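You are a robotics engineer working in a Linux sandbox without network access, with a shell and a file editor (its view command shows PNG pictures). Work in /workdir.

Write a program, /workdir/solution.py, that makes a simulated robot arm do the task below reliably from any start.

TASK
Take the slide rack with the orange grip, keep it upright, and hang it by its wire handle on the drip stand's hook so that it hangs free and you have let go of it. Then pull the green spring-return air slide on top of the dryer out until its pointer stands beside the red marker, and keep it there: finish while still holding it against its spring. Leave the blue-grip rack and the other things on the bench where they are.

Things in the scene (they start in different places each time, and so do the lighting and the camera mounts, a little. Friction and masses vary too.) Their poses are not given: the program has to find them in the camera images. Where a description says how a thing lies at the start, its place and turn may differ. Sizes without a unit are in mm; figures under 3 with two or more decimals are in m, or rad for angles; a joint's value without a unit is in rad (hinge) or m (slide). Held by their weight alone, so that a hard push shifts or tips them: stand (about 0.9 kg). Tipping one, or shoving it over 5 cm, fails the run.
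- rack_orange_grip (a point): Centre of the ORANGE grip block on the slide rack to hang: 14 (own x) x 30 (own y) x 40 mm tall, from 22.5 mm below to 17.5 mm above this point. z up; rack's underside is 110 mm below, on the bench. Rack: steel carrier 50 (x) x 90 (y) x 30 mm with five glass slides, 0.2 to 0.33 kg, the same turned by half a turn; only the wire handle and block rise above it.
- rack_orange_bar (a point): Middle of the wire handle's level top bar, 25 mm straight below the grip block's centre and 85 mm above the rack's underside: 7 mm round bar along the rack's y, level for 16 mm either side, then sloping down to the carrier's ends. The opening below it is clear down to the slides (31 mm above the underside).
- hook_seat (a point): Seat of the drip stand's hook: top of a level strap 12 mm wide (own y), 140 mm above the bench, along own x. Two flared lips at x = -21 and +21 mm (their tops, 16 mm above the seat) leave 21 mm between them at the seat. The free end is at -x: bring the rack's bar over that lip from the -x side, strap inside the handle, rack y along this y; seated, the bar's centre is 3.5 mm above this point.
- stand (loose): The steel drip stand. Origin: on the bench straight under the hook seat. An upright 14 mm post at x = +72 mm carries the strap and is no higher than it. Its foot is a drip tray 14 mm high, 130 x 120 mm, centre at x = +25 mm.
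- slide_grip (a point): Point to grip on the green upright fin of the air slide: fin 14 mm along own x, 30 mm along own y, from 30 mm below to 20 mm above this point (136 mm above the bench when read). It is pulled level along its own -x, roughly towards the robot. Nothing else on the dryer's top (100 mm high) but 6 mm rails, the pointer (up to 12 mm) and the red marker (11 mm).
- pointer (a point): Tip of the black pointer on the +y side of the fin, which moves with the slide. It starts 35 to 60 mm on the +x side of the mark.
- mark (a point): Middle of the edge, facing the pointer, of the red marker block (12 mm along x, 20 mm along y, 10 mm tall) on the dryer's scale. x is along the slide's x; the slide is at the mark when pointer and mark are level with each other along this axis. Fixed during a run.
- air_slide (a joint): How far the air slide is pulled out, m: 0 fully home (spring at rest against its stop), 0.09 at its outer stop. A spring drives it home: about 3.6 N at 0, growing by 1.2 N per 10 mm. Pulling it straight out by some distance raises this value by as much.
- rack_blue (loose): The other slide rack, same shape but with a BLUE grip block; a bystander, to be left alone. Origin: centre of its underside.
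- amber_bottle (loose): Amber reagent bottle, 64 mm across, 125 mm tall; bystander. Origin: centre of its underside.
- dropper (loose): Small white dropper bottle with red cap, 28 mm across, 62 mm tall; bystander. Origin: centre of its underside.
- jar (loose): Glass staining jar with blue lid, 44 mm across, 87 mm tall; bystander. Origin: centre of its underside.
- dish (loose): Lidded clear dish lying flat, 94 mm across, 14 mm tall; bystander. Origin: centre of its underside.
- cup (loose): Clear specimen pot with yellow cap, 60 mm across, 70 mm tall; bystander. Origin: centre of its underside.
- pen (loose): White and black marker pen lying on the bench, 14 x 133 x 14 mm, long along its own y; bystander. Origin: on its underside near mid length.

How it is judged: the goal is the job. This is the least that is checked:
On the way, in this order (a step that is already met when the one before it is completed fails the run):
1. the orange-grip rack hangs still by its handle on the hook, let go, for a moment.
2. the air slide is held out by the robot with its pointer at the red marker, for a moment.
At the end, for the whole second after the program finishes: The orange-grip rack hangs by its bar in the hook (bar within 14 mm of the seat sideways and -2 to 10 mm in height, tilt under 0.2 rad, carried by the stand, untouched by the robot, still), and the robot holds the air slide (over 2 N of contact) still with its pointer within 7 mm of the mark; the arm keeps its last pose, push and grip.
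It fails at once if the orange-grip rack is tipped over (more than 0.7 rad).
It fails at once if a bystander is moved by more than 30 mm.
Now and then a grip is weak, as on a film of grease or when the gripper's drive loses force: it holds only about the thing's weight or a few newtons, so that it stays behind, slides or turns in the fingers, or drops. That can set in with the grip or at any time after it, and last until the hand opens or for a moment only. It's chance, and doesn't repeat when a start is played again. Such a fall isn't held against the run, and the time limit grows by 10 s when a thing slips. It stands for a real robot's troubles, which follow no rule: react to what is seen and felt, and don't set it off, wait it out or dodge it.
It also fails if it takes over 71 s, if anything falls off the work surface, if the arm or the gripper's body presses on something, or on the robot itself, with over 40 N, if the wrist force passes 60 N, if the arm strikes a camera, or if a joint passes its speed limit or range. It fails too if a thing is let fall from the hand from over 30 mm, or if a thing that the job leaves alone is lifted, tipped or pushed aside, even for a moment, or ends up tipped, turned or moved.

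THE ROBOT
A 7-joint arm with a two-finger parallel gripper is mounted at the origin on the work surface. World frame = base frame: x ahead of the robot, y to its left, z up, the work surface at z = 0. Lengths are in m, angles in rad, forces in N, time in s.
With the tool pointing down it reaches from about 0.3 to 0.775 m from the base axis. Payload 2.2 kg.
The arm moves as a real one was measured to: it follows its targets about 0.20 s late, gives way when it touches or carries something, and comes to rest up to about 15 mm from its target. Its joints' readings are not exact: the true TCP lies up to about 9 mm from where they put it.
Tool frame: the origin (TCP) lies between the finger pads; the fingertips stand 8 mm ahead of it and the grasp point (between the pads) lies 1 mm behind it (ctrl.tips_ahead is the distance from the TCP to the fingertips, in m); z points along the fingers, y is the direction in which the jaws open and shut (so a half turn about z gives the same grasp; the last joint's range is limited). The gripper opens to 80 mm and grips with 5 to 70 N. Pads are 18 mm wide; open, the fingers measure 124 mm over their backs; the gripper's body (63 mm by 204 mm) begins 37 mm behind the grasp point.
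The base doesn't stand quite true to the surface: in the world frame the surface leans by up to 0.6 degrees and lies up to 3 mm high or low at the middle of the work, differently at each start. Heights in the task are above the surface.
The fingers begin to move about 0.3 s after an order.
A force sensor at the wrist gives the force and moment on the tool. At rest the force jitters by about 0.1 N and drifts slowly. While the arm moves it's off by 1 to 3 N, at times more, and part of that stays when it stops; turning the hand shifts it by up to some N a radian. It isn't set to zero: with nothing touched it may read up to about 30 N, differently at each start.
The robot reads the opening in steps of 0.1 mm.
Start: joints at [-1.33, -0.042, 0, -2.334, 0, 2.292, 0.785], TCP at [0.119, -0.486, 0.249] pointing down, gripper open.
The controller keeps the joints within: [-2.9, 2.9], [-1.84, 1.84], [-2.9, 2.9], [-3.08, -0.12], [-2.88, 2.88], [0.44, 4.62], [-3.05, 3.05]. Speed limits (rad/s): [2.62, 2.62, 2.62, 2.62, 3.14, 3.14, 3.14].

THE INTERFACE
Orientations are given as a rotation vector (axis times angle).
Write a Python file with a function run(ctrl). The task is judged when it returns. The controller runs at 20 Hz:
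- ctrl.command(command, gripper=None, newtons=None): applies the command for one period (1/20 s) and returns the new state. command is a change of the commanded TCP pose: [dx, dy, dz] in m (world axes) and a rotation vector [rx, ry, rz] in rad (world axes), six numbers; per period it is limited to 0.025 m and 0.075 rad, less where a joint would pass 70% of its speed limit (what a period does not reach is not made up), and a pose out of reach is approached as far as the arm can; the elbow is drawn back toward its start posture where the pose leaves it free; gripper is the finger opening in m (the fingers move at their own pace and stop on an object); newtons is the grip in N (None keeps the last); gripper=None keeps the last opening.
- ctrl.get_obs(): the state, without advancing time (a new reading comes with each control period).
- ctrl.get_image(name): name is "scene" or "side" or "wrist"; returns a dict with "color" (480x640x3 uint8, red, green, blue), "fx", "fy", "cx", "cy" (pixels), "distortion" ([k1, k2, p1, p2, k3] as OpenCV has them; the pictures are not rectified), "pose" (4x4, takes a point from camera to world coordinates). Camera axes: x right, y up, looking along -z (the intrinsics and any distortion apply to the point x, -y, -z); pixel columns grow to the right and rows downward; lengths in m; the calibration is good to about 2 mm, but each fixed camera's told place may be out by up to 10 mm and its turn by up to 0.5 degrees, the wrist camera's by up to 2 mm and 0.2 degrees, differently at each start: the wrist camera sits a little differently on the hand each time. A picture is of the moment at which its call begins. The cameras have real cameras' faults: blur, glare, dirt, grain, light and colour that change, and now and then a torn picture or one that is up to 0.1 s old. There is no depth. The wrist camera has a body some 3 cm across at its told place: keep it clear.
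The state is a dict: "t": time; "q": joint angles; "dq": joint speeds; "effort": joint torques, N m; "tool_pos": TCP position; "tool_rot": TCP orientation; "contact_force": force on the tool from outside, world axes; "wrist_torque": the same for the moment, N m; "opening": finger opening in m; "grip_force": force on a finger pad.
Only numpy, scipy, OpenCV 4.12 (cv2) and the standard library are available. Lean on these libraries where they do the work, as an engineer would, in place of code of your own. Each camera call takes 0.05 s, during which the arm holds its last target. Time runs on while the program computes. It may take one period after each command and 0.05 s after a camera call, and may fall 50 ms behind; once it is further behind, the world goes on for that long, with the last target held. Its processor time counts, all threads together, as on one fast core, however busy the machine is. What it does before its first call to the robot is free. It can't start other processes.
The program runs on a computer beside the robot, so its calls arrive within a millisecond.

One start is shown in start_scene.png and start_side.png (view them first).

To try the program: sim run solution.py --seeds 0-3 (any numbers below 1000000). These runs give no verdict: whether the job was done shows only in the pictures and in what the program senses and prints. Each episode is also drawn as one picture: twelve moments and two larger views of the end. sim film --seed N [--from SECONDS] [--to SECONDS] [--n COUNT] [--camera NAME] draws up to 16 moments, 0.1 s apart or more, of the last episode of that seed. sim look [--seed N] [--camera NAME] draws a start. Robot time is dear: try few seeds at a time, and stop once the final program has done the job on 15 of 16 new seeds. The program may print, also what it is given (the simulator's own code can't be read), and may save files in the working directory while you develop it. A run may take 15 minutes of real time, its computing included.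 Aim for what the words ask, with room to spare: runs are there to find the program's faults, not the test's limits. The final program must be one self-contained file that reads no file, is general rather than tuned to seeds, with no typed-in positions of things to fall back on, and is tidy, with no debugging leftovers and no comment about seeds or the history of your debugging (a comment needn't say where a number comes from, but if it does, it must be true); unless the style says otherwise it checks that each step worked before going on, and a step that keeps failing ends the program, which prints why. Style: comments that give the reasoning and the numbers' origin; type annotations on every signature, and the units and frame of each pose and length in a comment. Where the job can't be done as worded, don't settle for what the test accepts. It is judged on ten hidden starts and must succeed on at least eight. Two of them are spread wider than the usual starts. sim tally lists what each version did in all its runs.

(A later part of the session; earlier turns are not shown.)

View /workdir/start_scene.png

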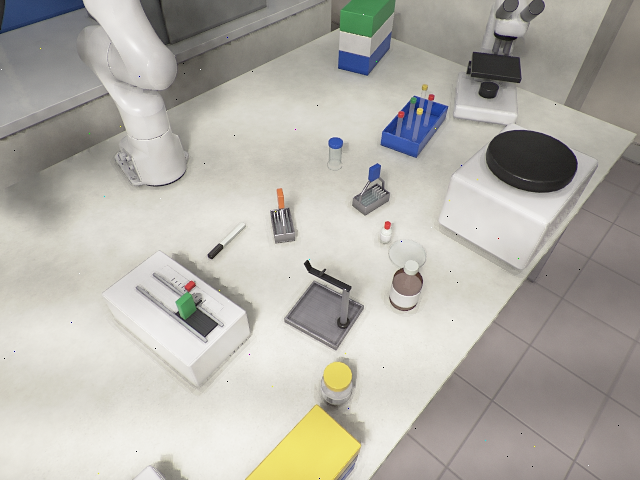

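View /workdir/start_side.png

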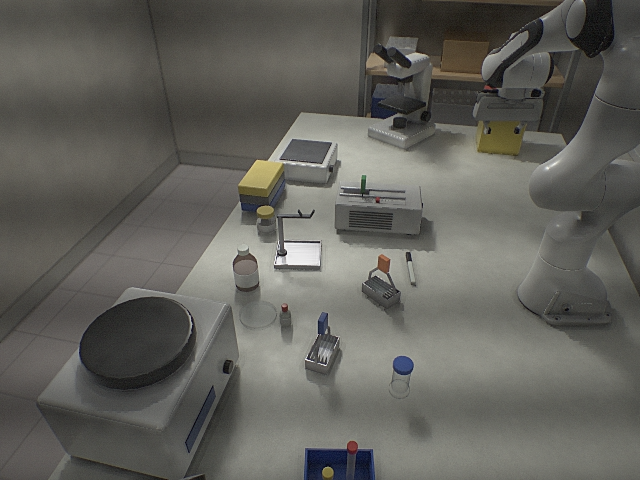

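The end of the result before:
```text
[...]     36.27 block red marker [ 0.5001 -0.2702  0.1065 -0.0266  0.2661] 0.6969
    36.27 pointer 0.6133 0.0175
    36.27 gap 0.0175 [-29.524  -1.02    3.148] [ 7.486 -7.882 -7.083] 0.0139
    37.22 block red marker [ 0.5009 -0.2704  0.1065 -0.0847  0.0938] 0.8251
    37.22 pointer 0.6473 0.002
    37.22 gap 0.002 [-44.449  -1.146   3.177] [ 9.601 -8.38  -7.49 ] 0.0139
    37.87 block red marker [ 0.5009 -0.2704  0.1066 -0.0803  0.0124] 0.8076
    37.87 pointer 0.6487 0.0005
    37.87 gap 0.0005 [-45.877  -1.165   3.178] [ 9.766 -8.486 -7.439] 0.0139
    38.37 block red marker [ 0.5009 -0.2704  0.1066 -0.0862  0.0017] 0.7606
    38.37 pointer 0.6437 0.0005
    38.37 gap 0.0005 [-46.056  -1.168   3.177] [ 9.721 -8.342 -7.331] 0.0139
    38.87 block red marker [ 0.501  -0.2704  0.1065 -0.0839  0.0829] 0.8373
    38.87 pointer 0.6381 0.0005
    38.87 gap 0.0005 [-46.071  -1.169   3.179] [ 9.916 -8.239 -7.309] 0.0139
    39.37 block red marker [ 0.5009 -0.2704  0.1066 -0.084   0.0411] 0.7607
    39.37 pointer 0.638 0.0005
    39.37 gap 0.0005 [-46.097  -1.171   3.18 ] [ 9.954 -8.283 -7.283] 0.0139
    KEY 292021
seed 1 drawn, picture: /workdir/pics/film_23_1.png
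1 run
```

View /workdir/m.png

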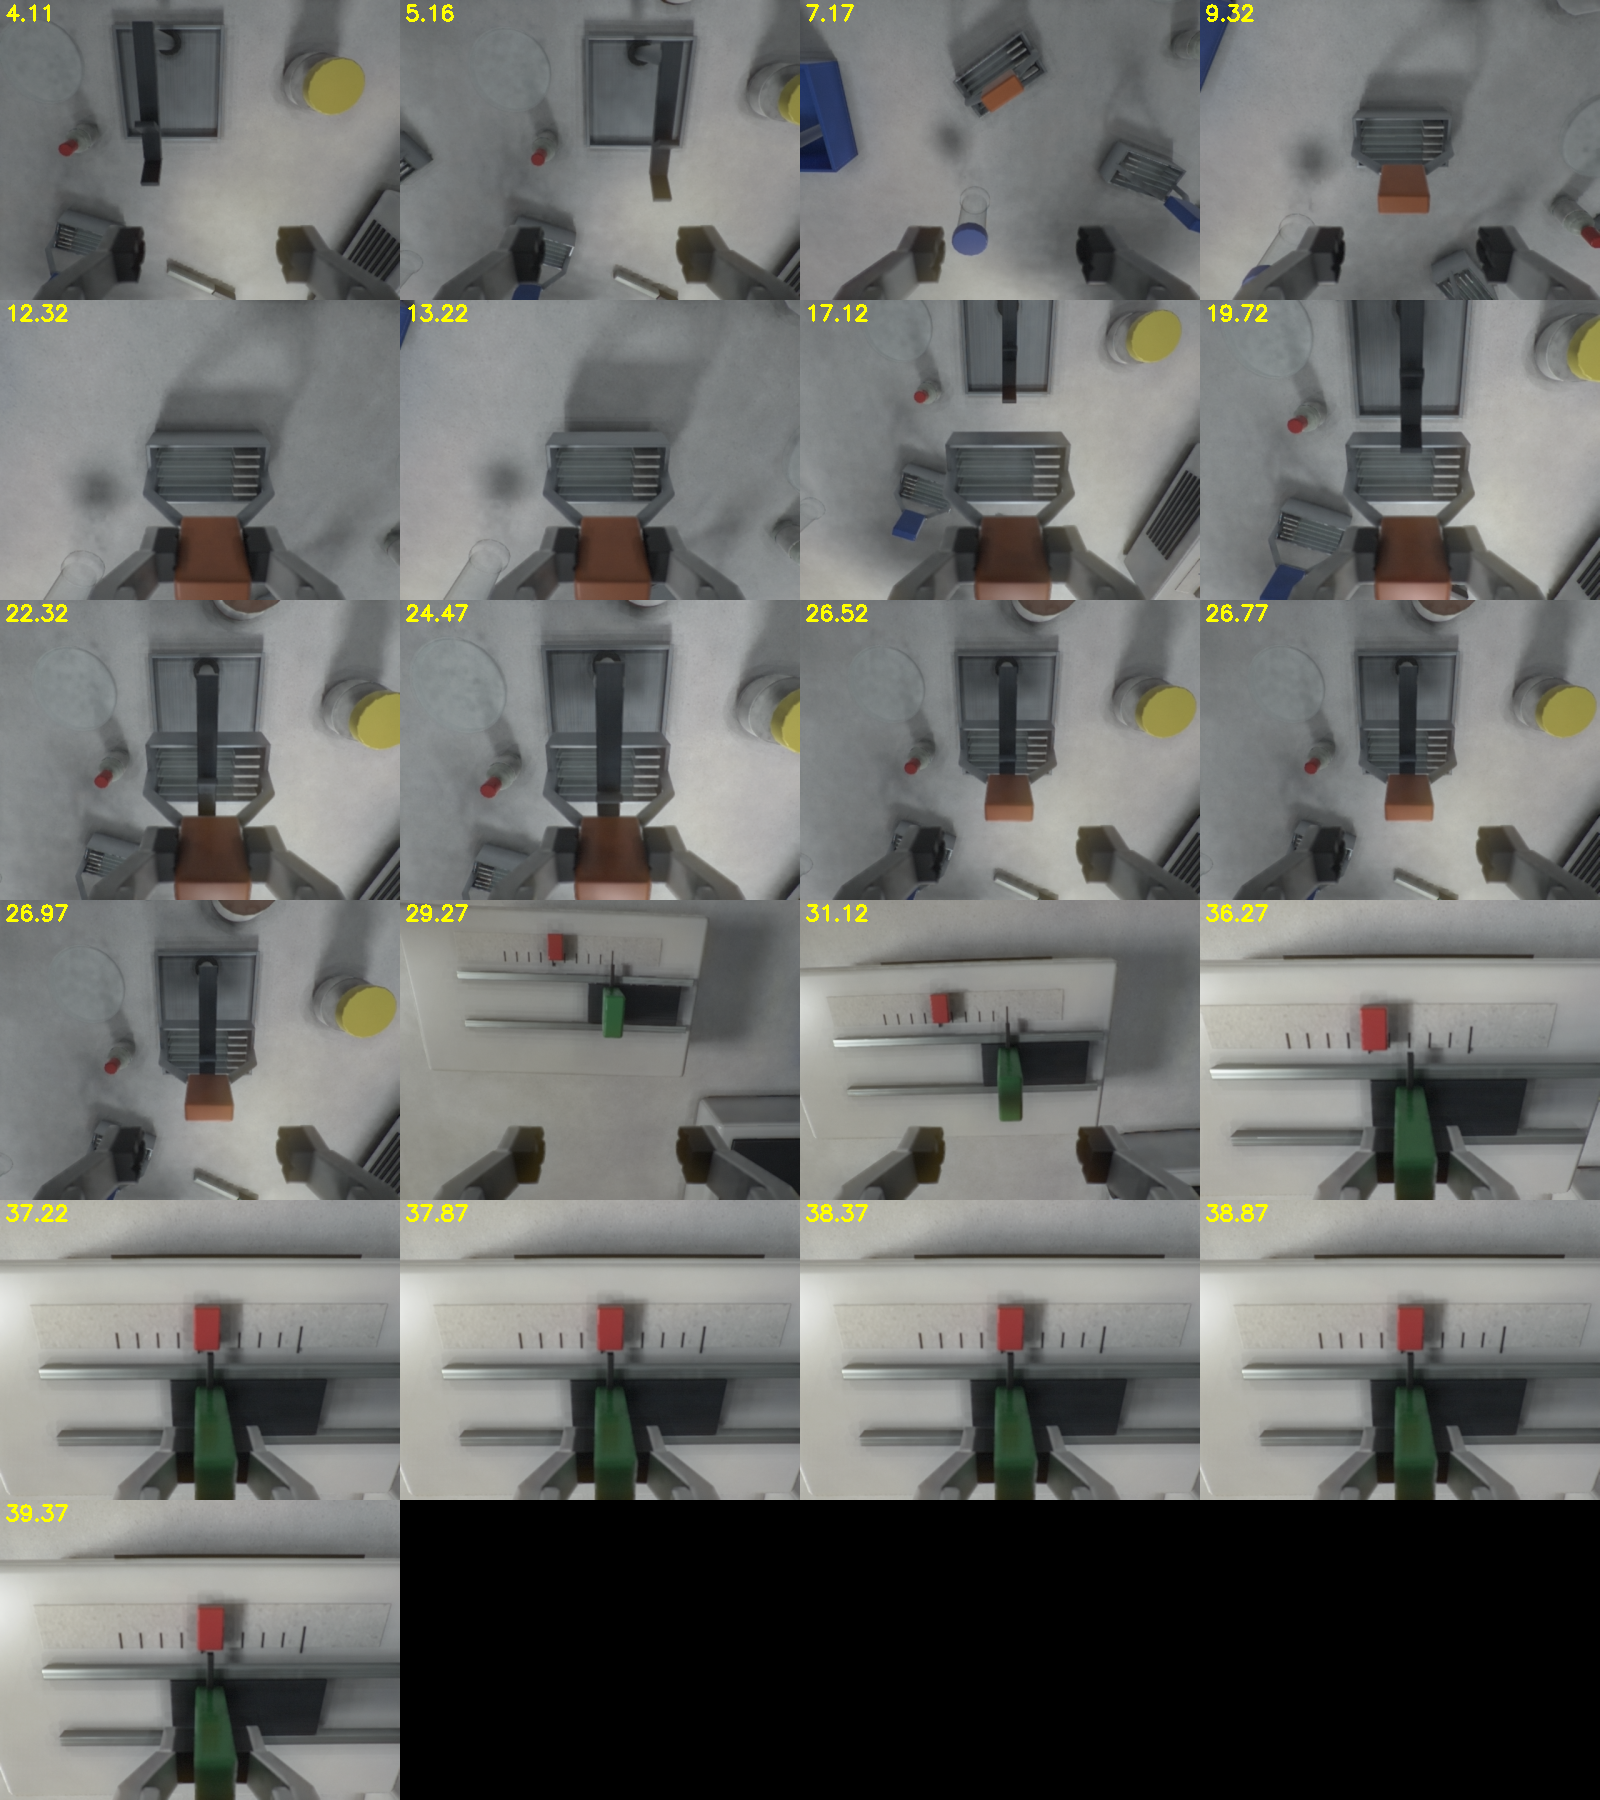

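```bash
cd /workdir; cat > tr.py <<'E'
import sys,pickle,numpy as np
from scipy.spatial.transform import Rotation as R
np.set_printoptions(precision=1,suppress=True,linewidth=170,floatmode='fixed')
I,L=pickle.load(open(f'data/run{sys.argv[1]}.pk','rb'))
p=L[0]['tool_pos'].copy()
for i,o in enumerate(L):
    p=p+o['cmd'][:3]
    if float(sys.argv[2])<o['t']<float(sys.argv[3]) and i%int(sys.argv[4])==0: print('%.2f'%o['t'],p*1000,o['tool_pos']*1000,R.from_rotvec(o['tool_rot']).apply([0,0,1000])[:2],o['contact_force'],'%.1f %.1f'%(o['opening']*1000,o['grip_force']))
E
python3 tr.py 1 8 12.3 2; python3 tr.py 1 18.4 24.5 2
```

```text
8.07 [538.2 367.4 167.5] [516.2 359.4 181.8] [-12.9  -3.5] [-0.1 -5.0 -4.8] 64.0 0.0
8.17 [538.2 367.4 167.5] [523.6 361.1 172.1] [-17.2  -1.2] [ 2.3 -7.8 -5.0] 64.0 0.0
8.27 [538.2 367.4 167.5] [528.1 362.2 166.6] [-20.1   0.2] [ 1.0 -7.2 -4.9] 64.0 0.0
8.37 [540.5 368.6 167.9] [530.7 362.8 165.2] [-19.8   1.5] [ 0.9 -7.4 -4.1] 64.0 0.0
8.47 [542.2 369.7 168.4] [532.6 363.2 166.3] [-16.2   2.5] [ 1.3 -7.3 -4.7] 64.0 0.0
8.57 [543.4 370.7 168.6] [534.5 364.0 168.1] [-10.9   2.7] [ 1.1 -7.2 -4.5] 64.0 0.0
8.67 [544.2 371.4 168.3] [535.8 365.1 169.5] [-5.9  2.0] [ 0.8 -7.0 -4.4] 64.0 0.0
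8.77 [544.7 371.9 167.8] [536.7 366.1 170.1] [-2.2  0.4] [ 1.5 -7.3 -4.2] 64.0 0.0
8.87 [545.0 372.2 167.2] [537.3 366.8 169.8] [ 0.2 -1.8] [ 0.8 -7.4 -4.0] 64.0 0.0
8.97 [545.2 372.3 166.7] [537.8 367.1 169.1] [ 1.7 -4.4] [ 1.0 -7.4 -4.3] 64.0 0.0
9.07 [545.3 372.4 166.3] [538.3 367.1 168.3] [ 3.0 -6.8] [ 1.2 -7.2 -4.4] 64.0 0.0
9.17 [545.3 372.4 166.3] [538.9 367.0 167.6] [ 4.4 -8.8] [ 1.1 -7.6 -4.2] 64.0 0.0
9.27 [545.3 372.4 166.3] [539.3 366.7 167.1] [  5.9 -10.7] [ 1.3 -7.1 -4.3] 64.0 0.0
9.52 [545.1 372.4 165.8] [539.9 366.4 167.0] [  9.1 -14.7] [ 1.2 -7.2 -4.2] 64.0 0.0
9.62 [544.8 372.7 161.5] [539.9 366.5 167.0] [  9.6 -15.2] [ 1.1 -7.1 -3.9] 64.0 0.0
9.72 [544.5 373.0 153.5] [540.2 366.5 166.2] [ 10.9 -15.3] [ 1.3 -7.3 -3.5] 64.0 0.0
9.82 [544.1 373.2 142.8] [540.7 366.7 162.9] [ 12.2 -14.8] [ 1.7 -7.5 -2.8] 64.0 0.0
9.92 [543.5 373.5 131.1] [541.1 367.3 156.0] [ 11.6 -12.7] [ 0.9 -7.0 -3.8] 64.0 0.0
10.02 [543.0 373.6 120.3] [541.2 368.0 145.7] [ 9.3 -9.8] [ 1.4 -6.6 -4.3] 64.0 0.0
10.12 [542.4 373.6 112.6] [541.0 368.5 133.6] [ 6.0 -7.1] [ 1.7 -7.8 -3.3] 64.0 0.0
10.22 [541.9 373.4 109.4] [540.5 368.7 121.8] [ 2.5 -5.1] [ 1.7 -8.3 -3.5] 64.0 0.0
10.32 [541.4 373.3 109.3] [540.1 368.7 112.9] [-0.6 -3.7] [ 2.1 -8.1 -4.8] 64.0 0.0
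10.42 [541.1 373.1 110.1] [539.8 368.6 108.4] [-2.4 -2.6] [ 1.1 -7.3 -5.0] 64.0 0.0
10.52 [540.7 373.0 111.9] [539.8 368.7 107.8] [-2.7 -1.4] [ 1.6 -7.5 -3.7] 64.0 0.0
10.62 [540.3 372.8 113.6] [539.9 369.1 107.8] [-2.2  0.2] [ 1.7 -7.0 -4.3] 64.0 0.0
10.72 [539.9 372.5 115.4] [539.9 369.4 107.8] [-2.0  1.0] [ 1.2 -7.3 -4.2] 64.0 0.0
10.82 [539.5 372.1 117.2] [539.9 369.5 108.1] [-1.7  1.3] [ 1.2 -6.9 -4.4] 64.0 0.0
10.92 [539.1 371.7 118.8] [540.2 369.7 109.2] [-0.2  2.0] [ 1.6 -7.0 -4.2] 64.0 0.0
11.02 [538.6 371.3 120.2] [540.7 370.0 110.9] [2.1 3.1] [ 1.2 -7.3 -4.2] 64.0 0.0
11.12 [538.0 370.8 121.1] [541.3 370.3 112.7] [4.6 4.3] [ 1.4 -7.3 -4.2] 64.0 0.0
11.22 [537.2 370.2 121.7] [541.7 370.5 114.3] [6.7 5.4] [ 1.3 -7.1 -3.9] 64.0 0.0
11.32 [536.3 369.5 121.8] [542.1 370.7 115.3] [8.2 6.0] [ 1.3 -6.8 -4.1] 64.0 0.0
11.42 [535.4 368.9 121.8] [542.2 370.7 115.8] [8.9 6.3] [ 1.4 -7.3 -4.4] 64.0 0.0
11.52 [535.4 368.9 121.8] [542.2 370.7 115.9] [9.0 6.2] [ 1.5 -7.5 -4.1] 64.0 0.0
11.62 [535.4 368.9 121.8] [542.2 370.6 115.8] [8.8 6.0] [ 1.1 -7.4 -4.4] 64.0 0.0
11.72 [535.4 368.9 121.8] [542.1 370.6 115.7] [8.6 5.8] [ 1.4 -7.7 -4.3] 64.0 0.0
11.82 [535.4 368.9 121.8] [542.1 370.6 115.7] [8.6 5.7] [ 1.4 -7.5 -4.4] 57.8 0.0
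11.92 [535.4 368.9 121.8] [542.1 370.5 115.6] [8.5 5.7] [ 1.2 -7.4 -4.4] 48.3 0.0
12.02 [535.4 368.9 121.8] [542.1 370.5 115.6] [8.5 5.6] [ 1.5 -7.5 -4.4] 38.3 0.0
12.12 [535.4 368.9 121.8] [542.0 370.7 115.6] [8.4 5.8] [ 1.5 -7.2 -4.9] 29.7 40.0
12.22 [535.4 368.9 121.8] [541.9 370.7 115.6] [8.6 5.4] [ 1.5 -7.3 -4.3] 29.7 40.0
18.47 [625.3  57.4 201.9] [622.2  54.9 202.7] [-2.8 -0.7] [ 1.8 -7.8 -6.1] 29.7 40.0
18.57 [625.2  57.4 202.7] [622.7  54.9 198.8] [-2.9 -0.2] [ 1.3 -8.0 -6.3] 29.7 40.0
18.67 [625.1  57.4 203.8] [622.9  55.0 197.7] [-2.7  0.8] [ 1.9 -7.9 -6.5] 29.7 40.0
18.77 [624.9  57.3 205.1] [623.1  55.0 197.8] [-1.9  1.8] [ 1.9 -7.5 -5.9] 29.7 40.0
18.87 [624.7  57.3 206.4] [623.2  55.1 197.8] [-1.5  2.8] [ 2.1 -7.9 -6.0] 29.7 40.0
18.97 [624.4  57.2 207.7] [623.2  55.2 197.8] [-1.5  3.7] [ 1.9 -7.9 -6.3] 29.7 40.0
19.07 [624.2  57.1 209.1] [623.2  55.3 197.8] [-1.6  4.4] [ 1.9 -8.1 -6.2] 29.7 40.0
19.17 [623.9  57.0 210.4] [623.3  55.4 198.0] [-1.2  5.2] [ 1.6 -8.3 -6.2] 29.7 40.0
19.27 [623.6  56.9 211.6] [623.4  55.5 198.9] [0.1 6.1] [ 2.1 -8.2 -6.4] 29.7 40.0
19.37 [623.3  56.7 212.6] [623.7  55.7 200.1] [2.0 7.0] [ 2.1 -8.1 -6.3] 29.7 40.0
19.47 [623.0  56.5 213.3] [624.0  55.8 201.5] [4.1 7.8] [ 1.7 -8.1 -6.2] 29.7 40.0
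19.57 [622.5  56.2 213.6] [624.2  55.9 202.7] [5.9 8.5] [ 1.8 -7.9 -6.3] 29.7 40.0
19.67 [622.0  56.0 213.7] [624.4  55.9 203.4] [7.1 9.1] [ 1.3 -7.8 -6.1] 29.7 40.0
19.92 [622.2  56.0 213.7] [624.4  56.1 203.8] [ 7.7 10.1] [ 1.6 -7.9 -6.2] 29.7 40.0
20.02 [625.3  56.4 213.5] [624.4  56.1 203.8] [ 7.7 10.3] [ 1.6 -7.9 -6.3] 29.7 40.0
20.12 [631.4  57.6 213.2] [624.4  56.3 203.8] [ 7.6 10.5] [ 1.4 -7.8 -6.3] 29.7 40.0
20.22 [640.4  59.3 212.9] [624.9  56.9 204.4] [ 8.9 11.1] [ 1.0 -7.4 -6.5] 29.7 40.0
20.32 [651.5  61.3 212.3] [627.7  58.1 206.8] [13.4 12.0] [ 1.1 -8.0 -6.7] 29.7 40.0
20.42 [663.6  63.4 211.1] [633.6  60.0 209.5] [15.3 12.6] [ 1.5 -7.3 -6.7] 29.7 40.0
20.52 [675.2  65.3 209.4] [642.3  62.2 211.2] [14.8 12.7] [ 1.5 -7.5 -5.1] 29.7 40.0
20.62 [684.6  66.6 207.5] [652.8  64.4 211.0] [12.7 12.3] [ 0.8 -8.6 -6.7] 29.7 40.0
20.72 [690.7  67.3 205.7] [663.5  66.4 209.1] [ 9.5 11.1] [ 2.2 -8.1 -5.5] 29.7 40.0
20.82 [693.1  67.3 204.5] [673.0  67.7 205.9] [6.1 8.8] [ 1.9 -8.1 -6.4] 29.7 40.0
20.92 [694.0  67.1 203.9] [680.1  68.4 202.3] [3.0 6.1] [ 1.5 -8.5 -6.7] 29.7 40.0
21.02 [693.9  66.9 204.0] [684.6  68.5 199.2] [0.4 3.5] [ 2.3 -7.6 -6.1] 29.7 40.0
21.12 [692.9  66.6 204.7] [687.0  68.3 197.6] [-1.2  1.6] [ 2.0 -7.6 -6.5] 29.7 40.0
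21.22 [691.4  66.4 205.8] [688.0  68.0 197.4] [-1.8  0.3] [ 2.0 -7.9 -6.5] 29.7 40.0
21.32 [689.7  66.2 206.8] [688.3  67.8 197.9] [-1.7 -0.4] [ 1.6 -7.8 -6.0] 29.7 40.0
21.42 [688.0  66.1 207.8] [688.3  67.7 198.0] [-1.4 -0.8] [ 1.9 -7.6 -6.1] 29.7 40.0
21.52 [686.2  66.0 208.7] [688.3  67.7 198.0] [-1.4 -1.0] [ 1.7 -7.6 -6.2] 29.7 40.0
21.62 [684.4  65.9 209.6] [688.3  67.7 198.0] [-1.5 -1.1] [ 1.7 -7.6 -6.1] 29.7 40.0
21.72 [682.7  65.8 210.6] [688.3  67.8 198.1] [-1.3 -1.1] [ 1.8 -7.7 -6.0] 29.7 40.0
21.82 [680.9  65.7 211.5] [688.4  67.8 198.7] [-0.5 -0.9] [ 2.0 -7.5 -5.9] 29.7 40.0
21.92 [679.1  65.6 212.2] [688.5  67.9 199.8] [ 0.5 -0.6] [ 1.4 -7.7 -6.0] 29.7 40.0
22.02 [678.2  65.5 212.4] [688.2  67.9 201.0] [ 1.4 -0.3] [ 1.6 -7.7 -6.5] 29.7 40.0
22.12 [678.2  65.5 212.4] [687.3  67.8 201.9] [ 1.2 -0.1] [ 2.0 -7.4 -6.4] 29.7 40.0
22.22 [678.2  65.5 212.4] [686.4  67.7 202.5] [ 0.8 -0.0] [ 1.9 -7.6 -6.0] 29.7 40.0
22.32 [678.2  65.5 212.4] [685.8  67.7 202.7] [ 0.4 -0.0] [ 2.0 -8.1 -6.1] 29.7 40.0
22.57 [677.3  65.4 212.0] [685.4  67.6 202.5] [-0.5 -0.0] [ 1.9 -7.6 -6.1] 29.7 40.0
22.67 [676.4  65.3 211.2] [685.1  67.6 202.3] [-1.1 -0.1] [ 1.9 -7.9 -5.9] 29.7 40.0
22.77 [675.6  65.3 209.9] [684.3  67.5 201.9] [-2.6 -0.2] [ 1.9 -7.7 -5.7] 29.7 40.0
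22.87 [675.0  65.2 208.3] [683.2  67.4 201.2] [-4.8 -0.5] [ 2.3 -7.7 -5.9] 29.7 40.0
22.97 [674.6  65.2 206.1] [682.0  67.3 200.1] [-7.7 -0.8] [ 2.1 -7.2 -5.7] 29.7 40.0
23.07 [674.4  65.2 203.6] [680.7  67.1 198.6] [-11.1  -1.1] [ 1.8 -7.2 -6.1] 29.7 40.0
23.17 [674.5  65.2 200.7] [679.3  66.9 196.9] [-15.0  -1.5] [ 2.3 -8.0 -6.2] 29.7 40.0
23.27 [674.9  65.2 197.5] [678.2  66.8 195.0] [-16.8  -1.7] [ 1.9 -7.5 -6.2] 29.7 40.0
23.37 [675.4  65.3 194.0] [677.6  66.7 193.0] [-15.1  -1.6] [ 1.6 -8.0 -6.0] 29.7 40.0
23.47 [676.0  65.4 190.3] [677.2  66.6 190.7] [-12.2  -1.4] [ 2.1 -7.8 -6.0] 29.7 40.0
23.57 [676.7  65.4 186.4] [676.6  66.6 188.3] [-9.1 -1.1] [ 1.3 -7.5 -6.2] 29.7 40.0
23.67 [677.5  65.5 182.5] [676.1  66.6 185.9] [-6.3 -0.8] [ 1.3 -7.9 -5.8] 29.7 40.0
23.77 [678.5  65.6 178.6] [675.7  66.6 183.4] [-4.1 -0.6] [ 2.1 -7.8 -5.9] 29.7 40.0
23.87 [679.4  65.7 174.7] [675.7  66.6 180.3] [-2.3 -0.4] [ 1.6 -7.6 -6.1] 29.7 40.0
23.97 [680.4  65.7 171.2] [676.1  66.6 176.6] [-1.3 -0.4] [ 2.4 -6.8 -5.6] 29.7 40.0
24.07 [681.2  65.8 168.2] [676.7  66.7 172.8] [-0.3 -0.4] [-0.7 -7.3  6.5] 29.7 39.9
24.17 [681.3  65.8 171.6] [677.3  66.8 173.1] [ 2.7 -0.1] [ 0.8 -7.7 -2.2] 29.7 40.0
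24.27 [681.3  65.8 171.6] [677.4  66.8 173.2] [ 3.0 -0.0] [ 0.9 -7.8 -2.5] 29.7 40.0
24.37 [681.3  65.8 171.6] [677.4  66.7 173.2] [3.0 0.1] [ 1.1 -7.7 -2.4] 29.7 40.0
24.47 [681.3  65.8 171.6] [677.4  66.7 173.1] [3.0 0.1] [ 0.9 -7.7 -2.3] 29.7 40.0
```

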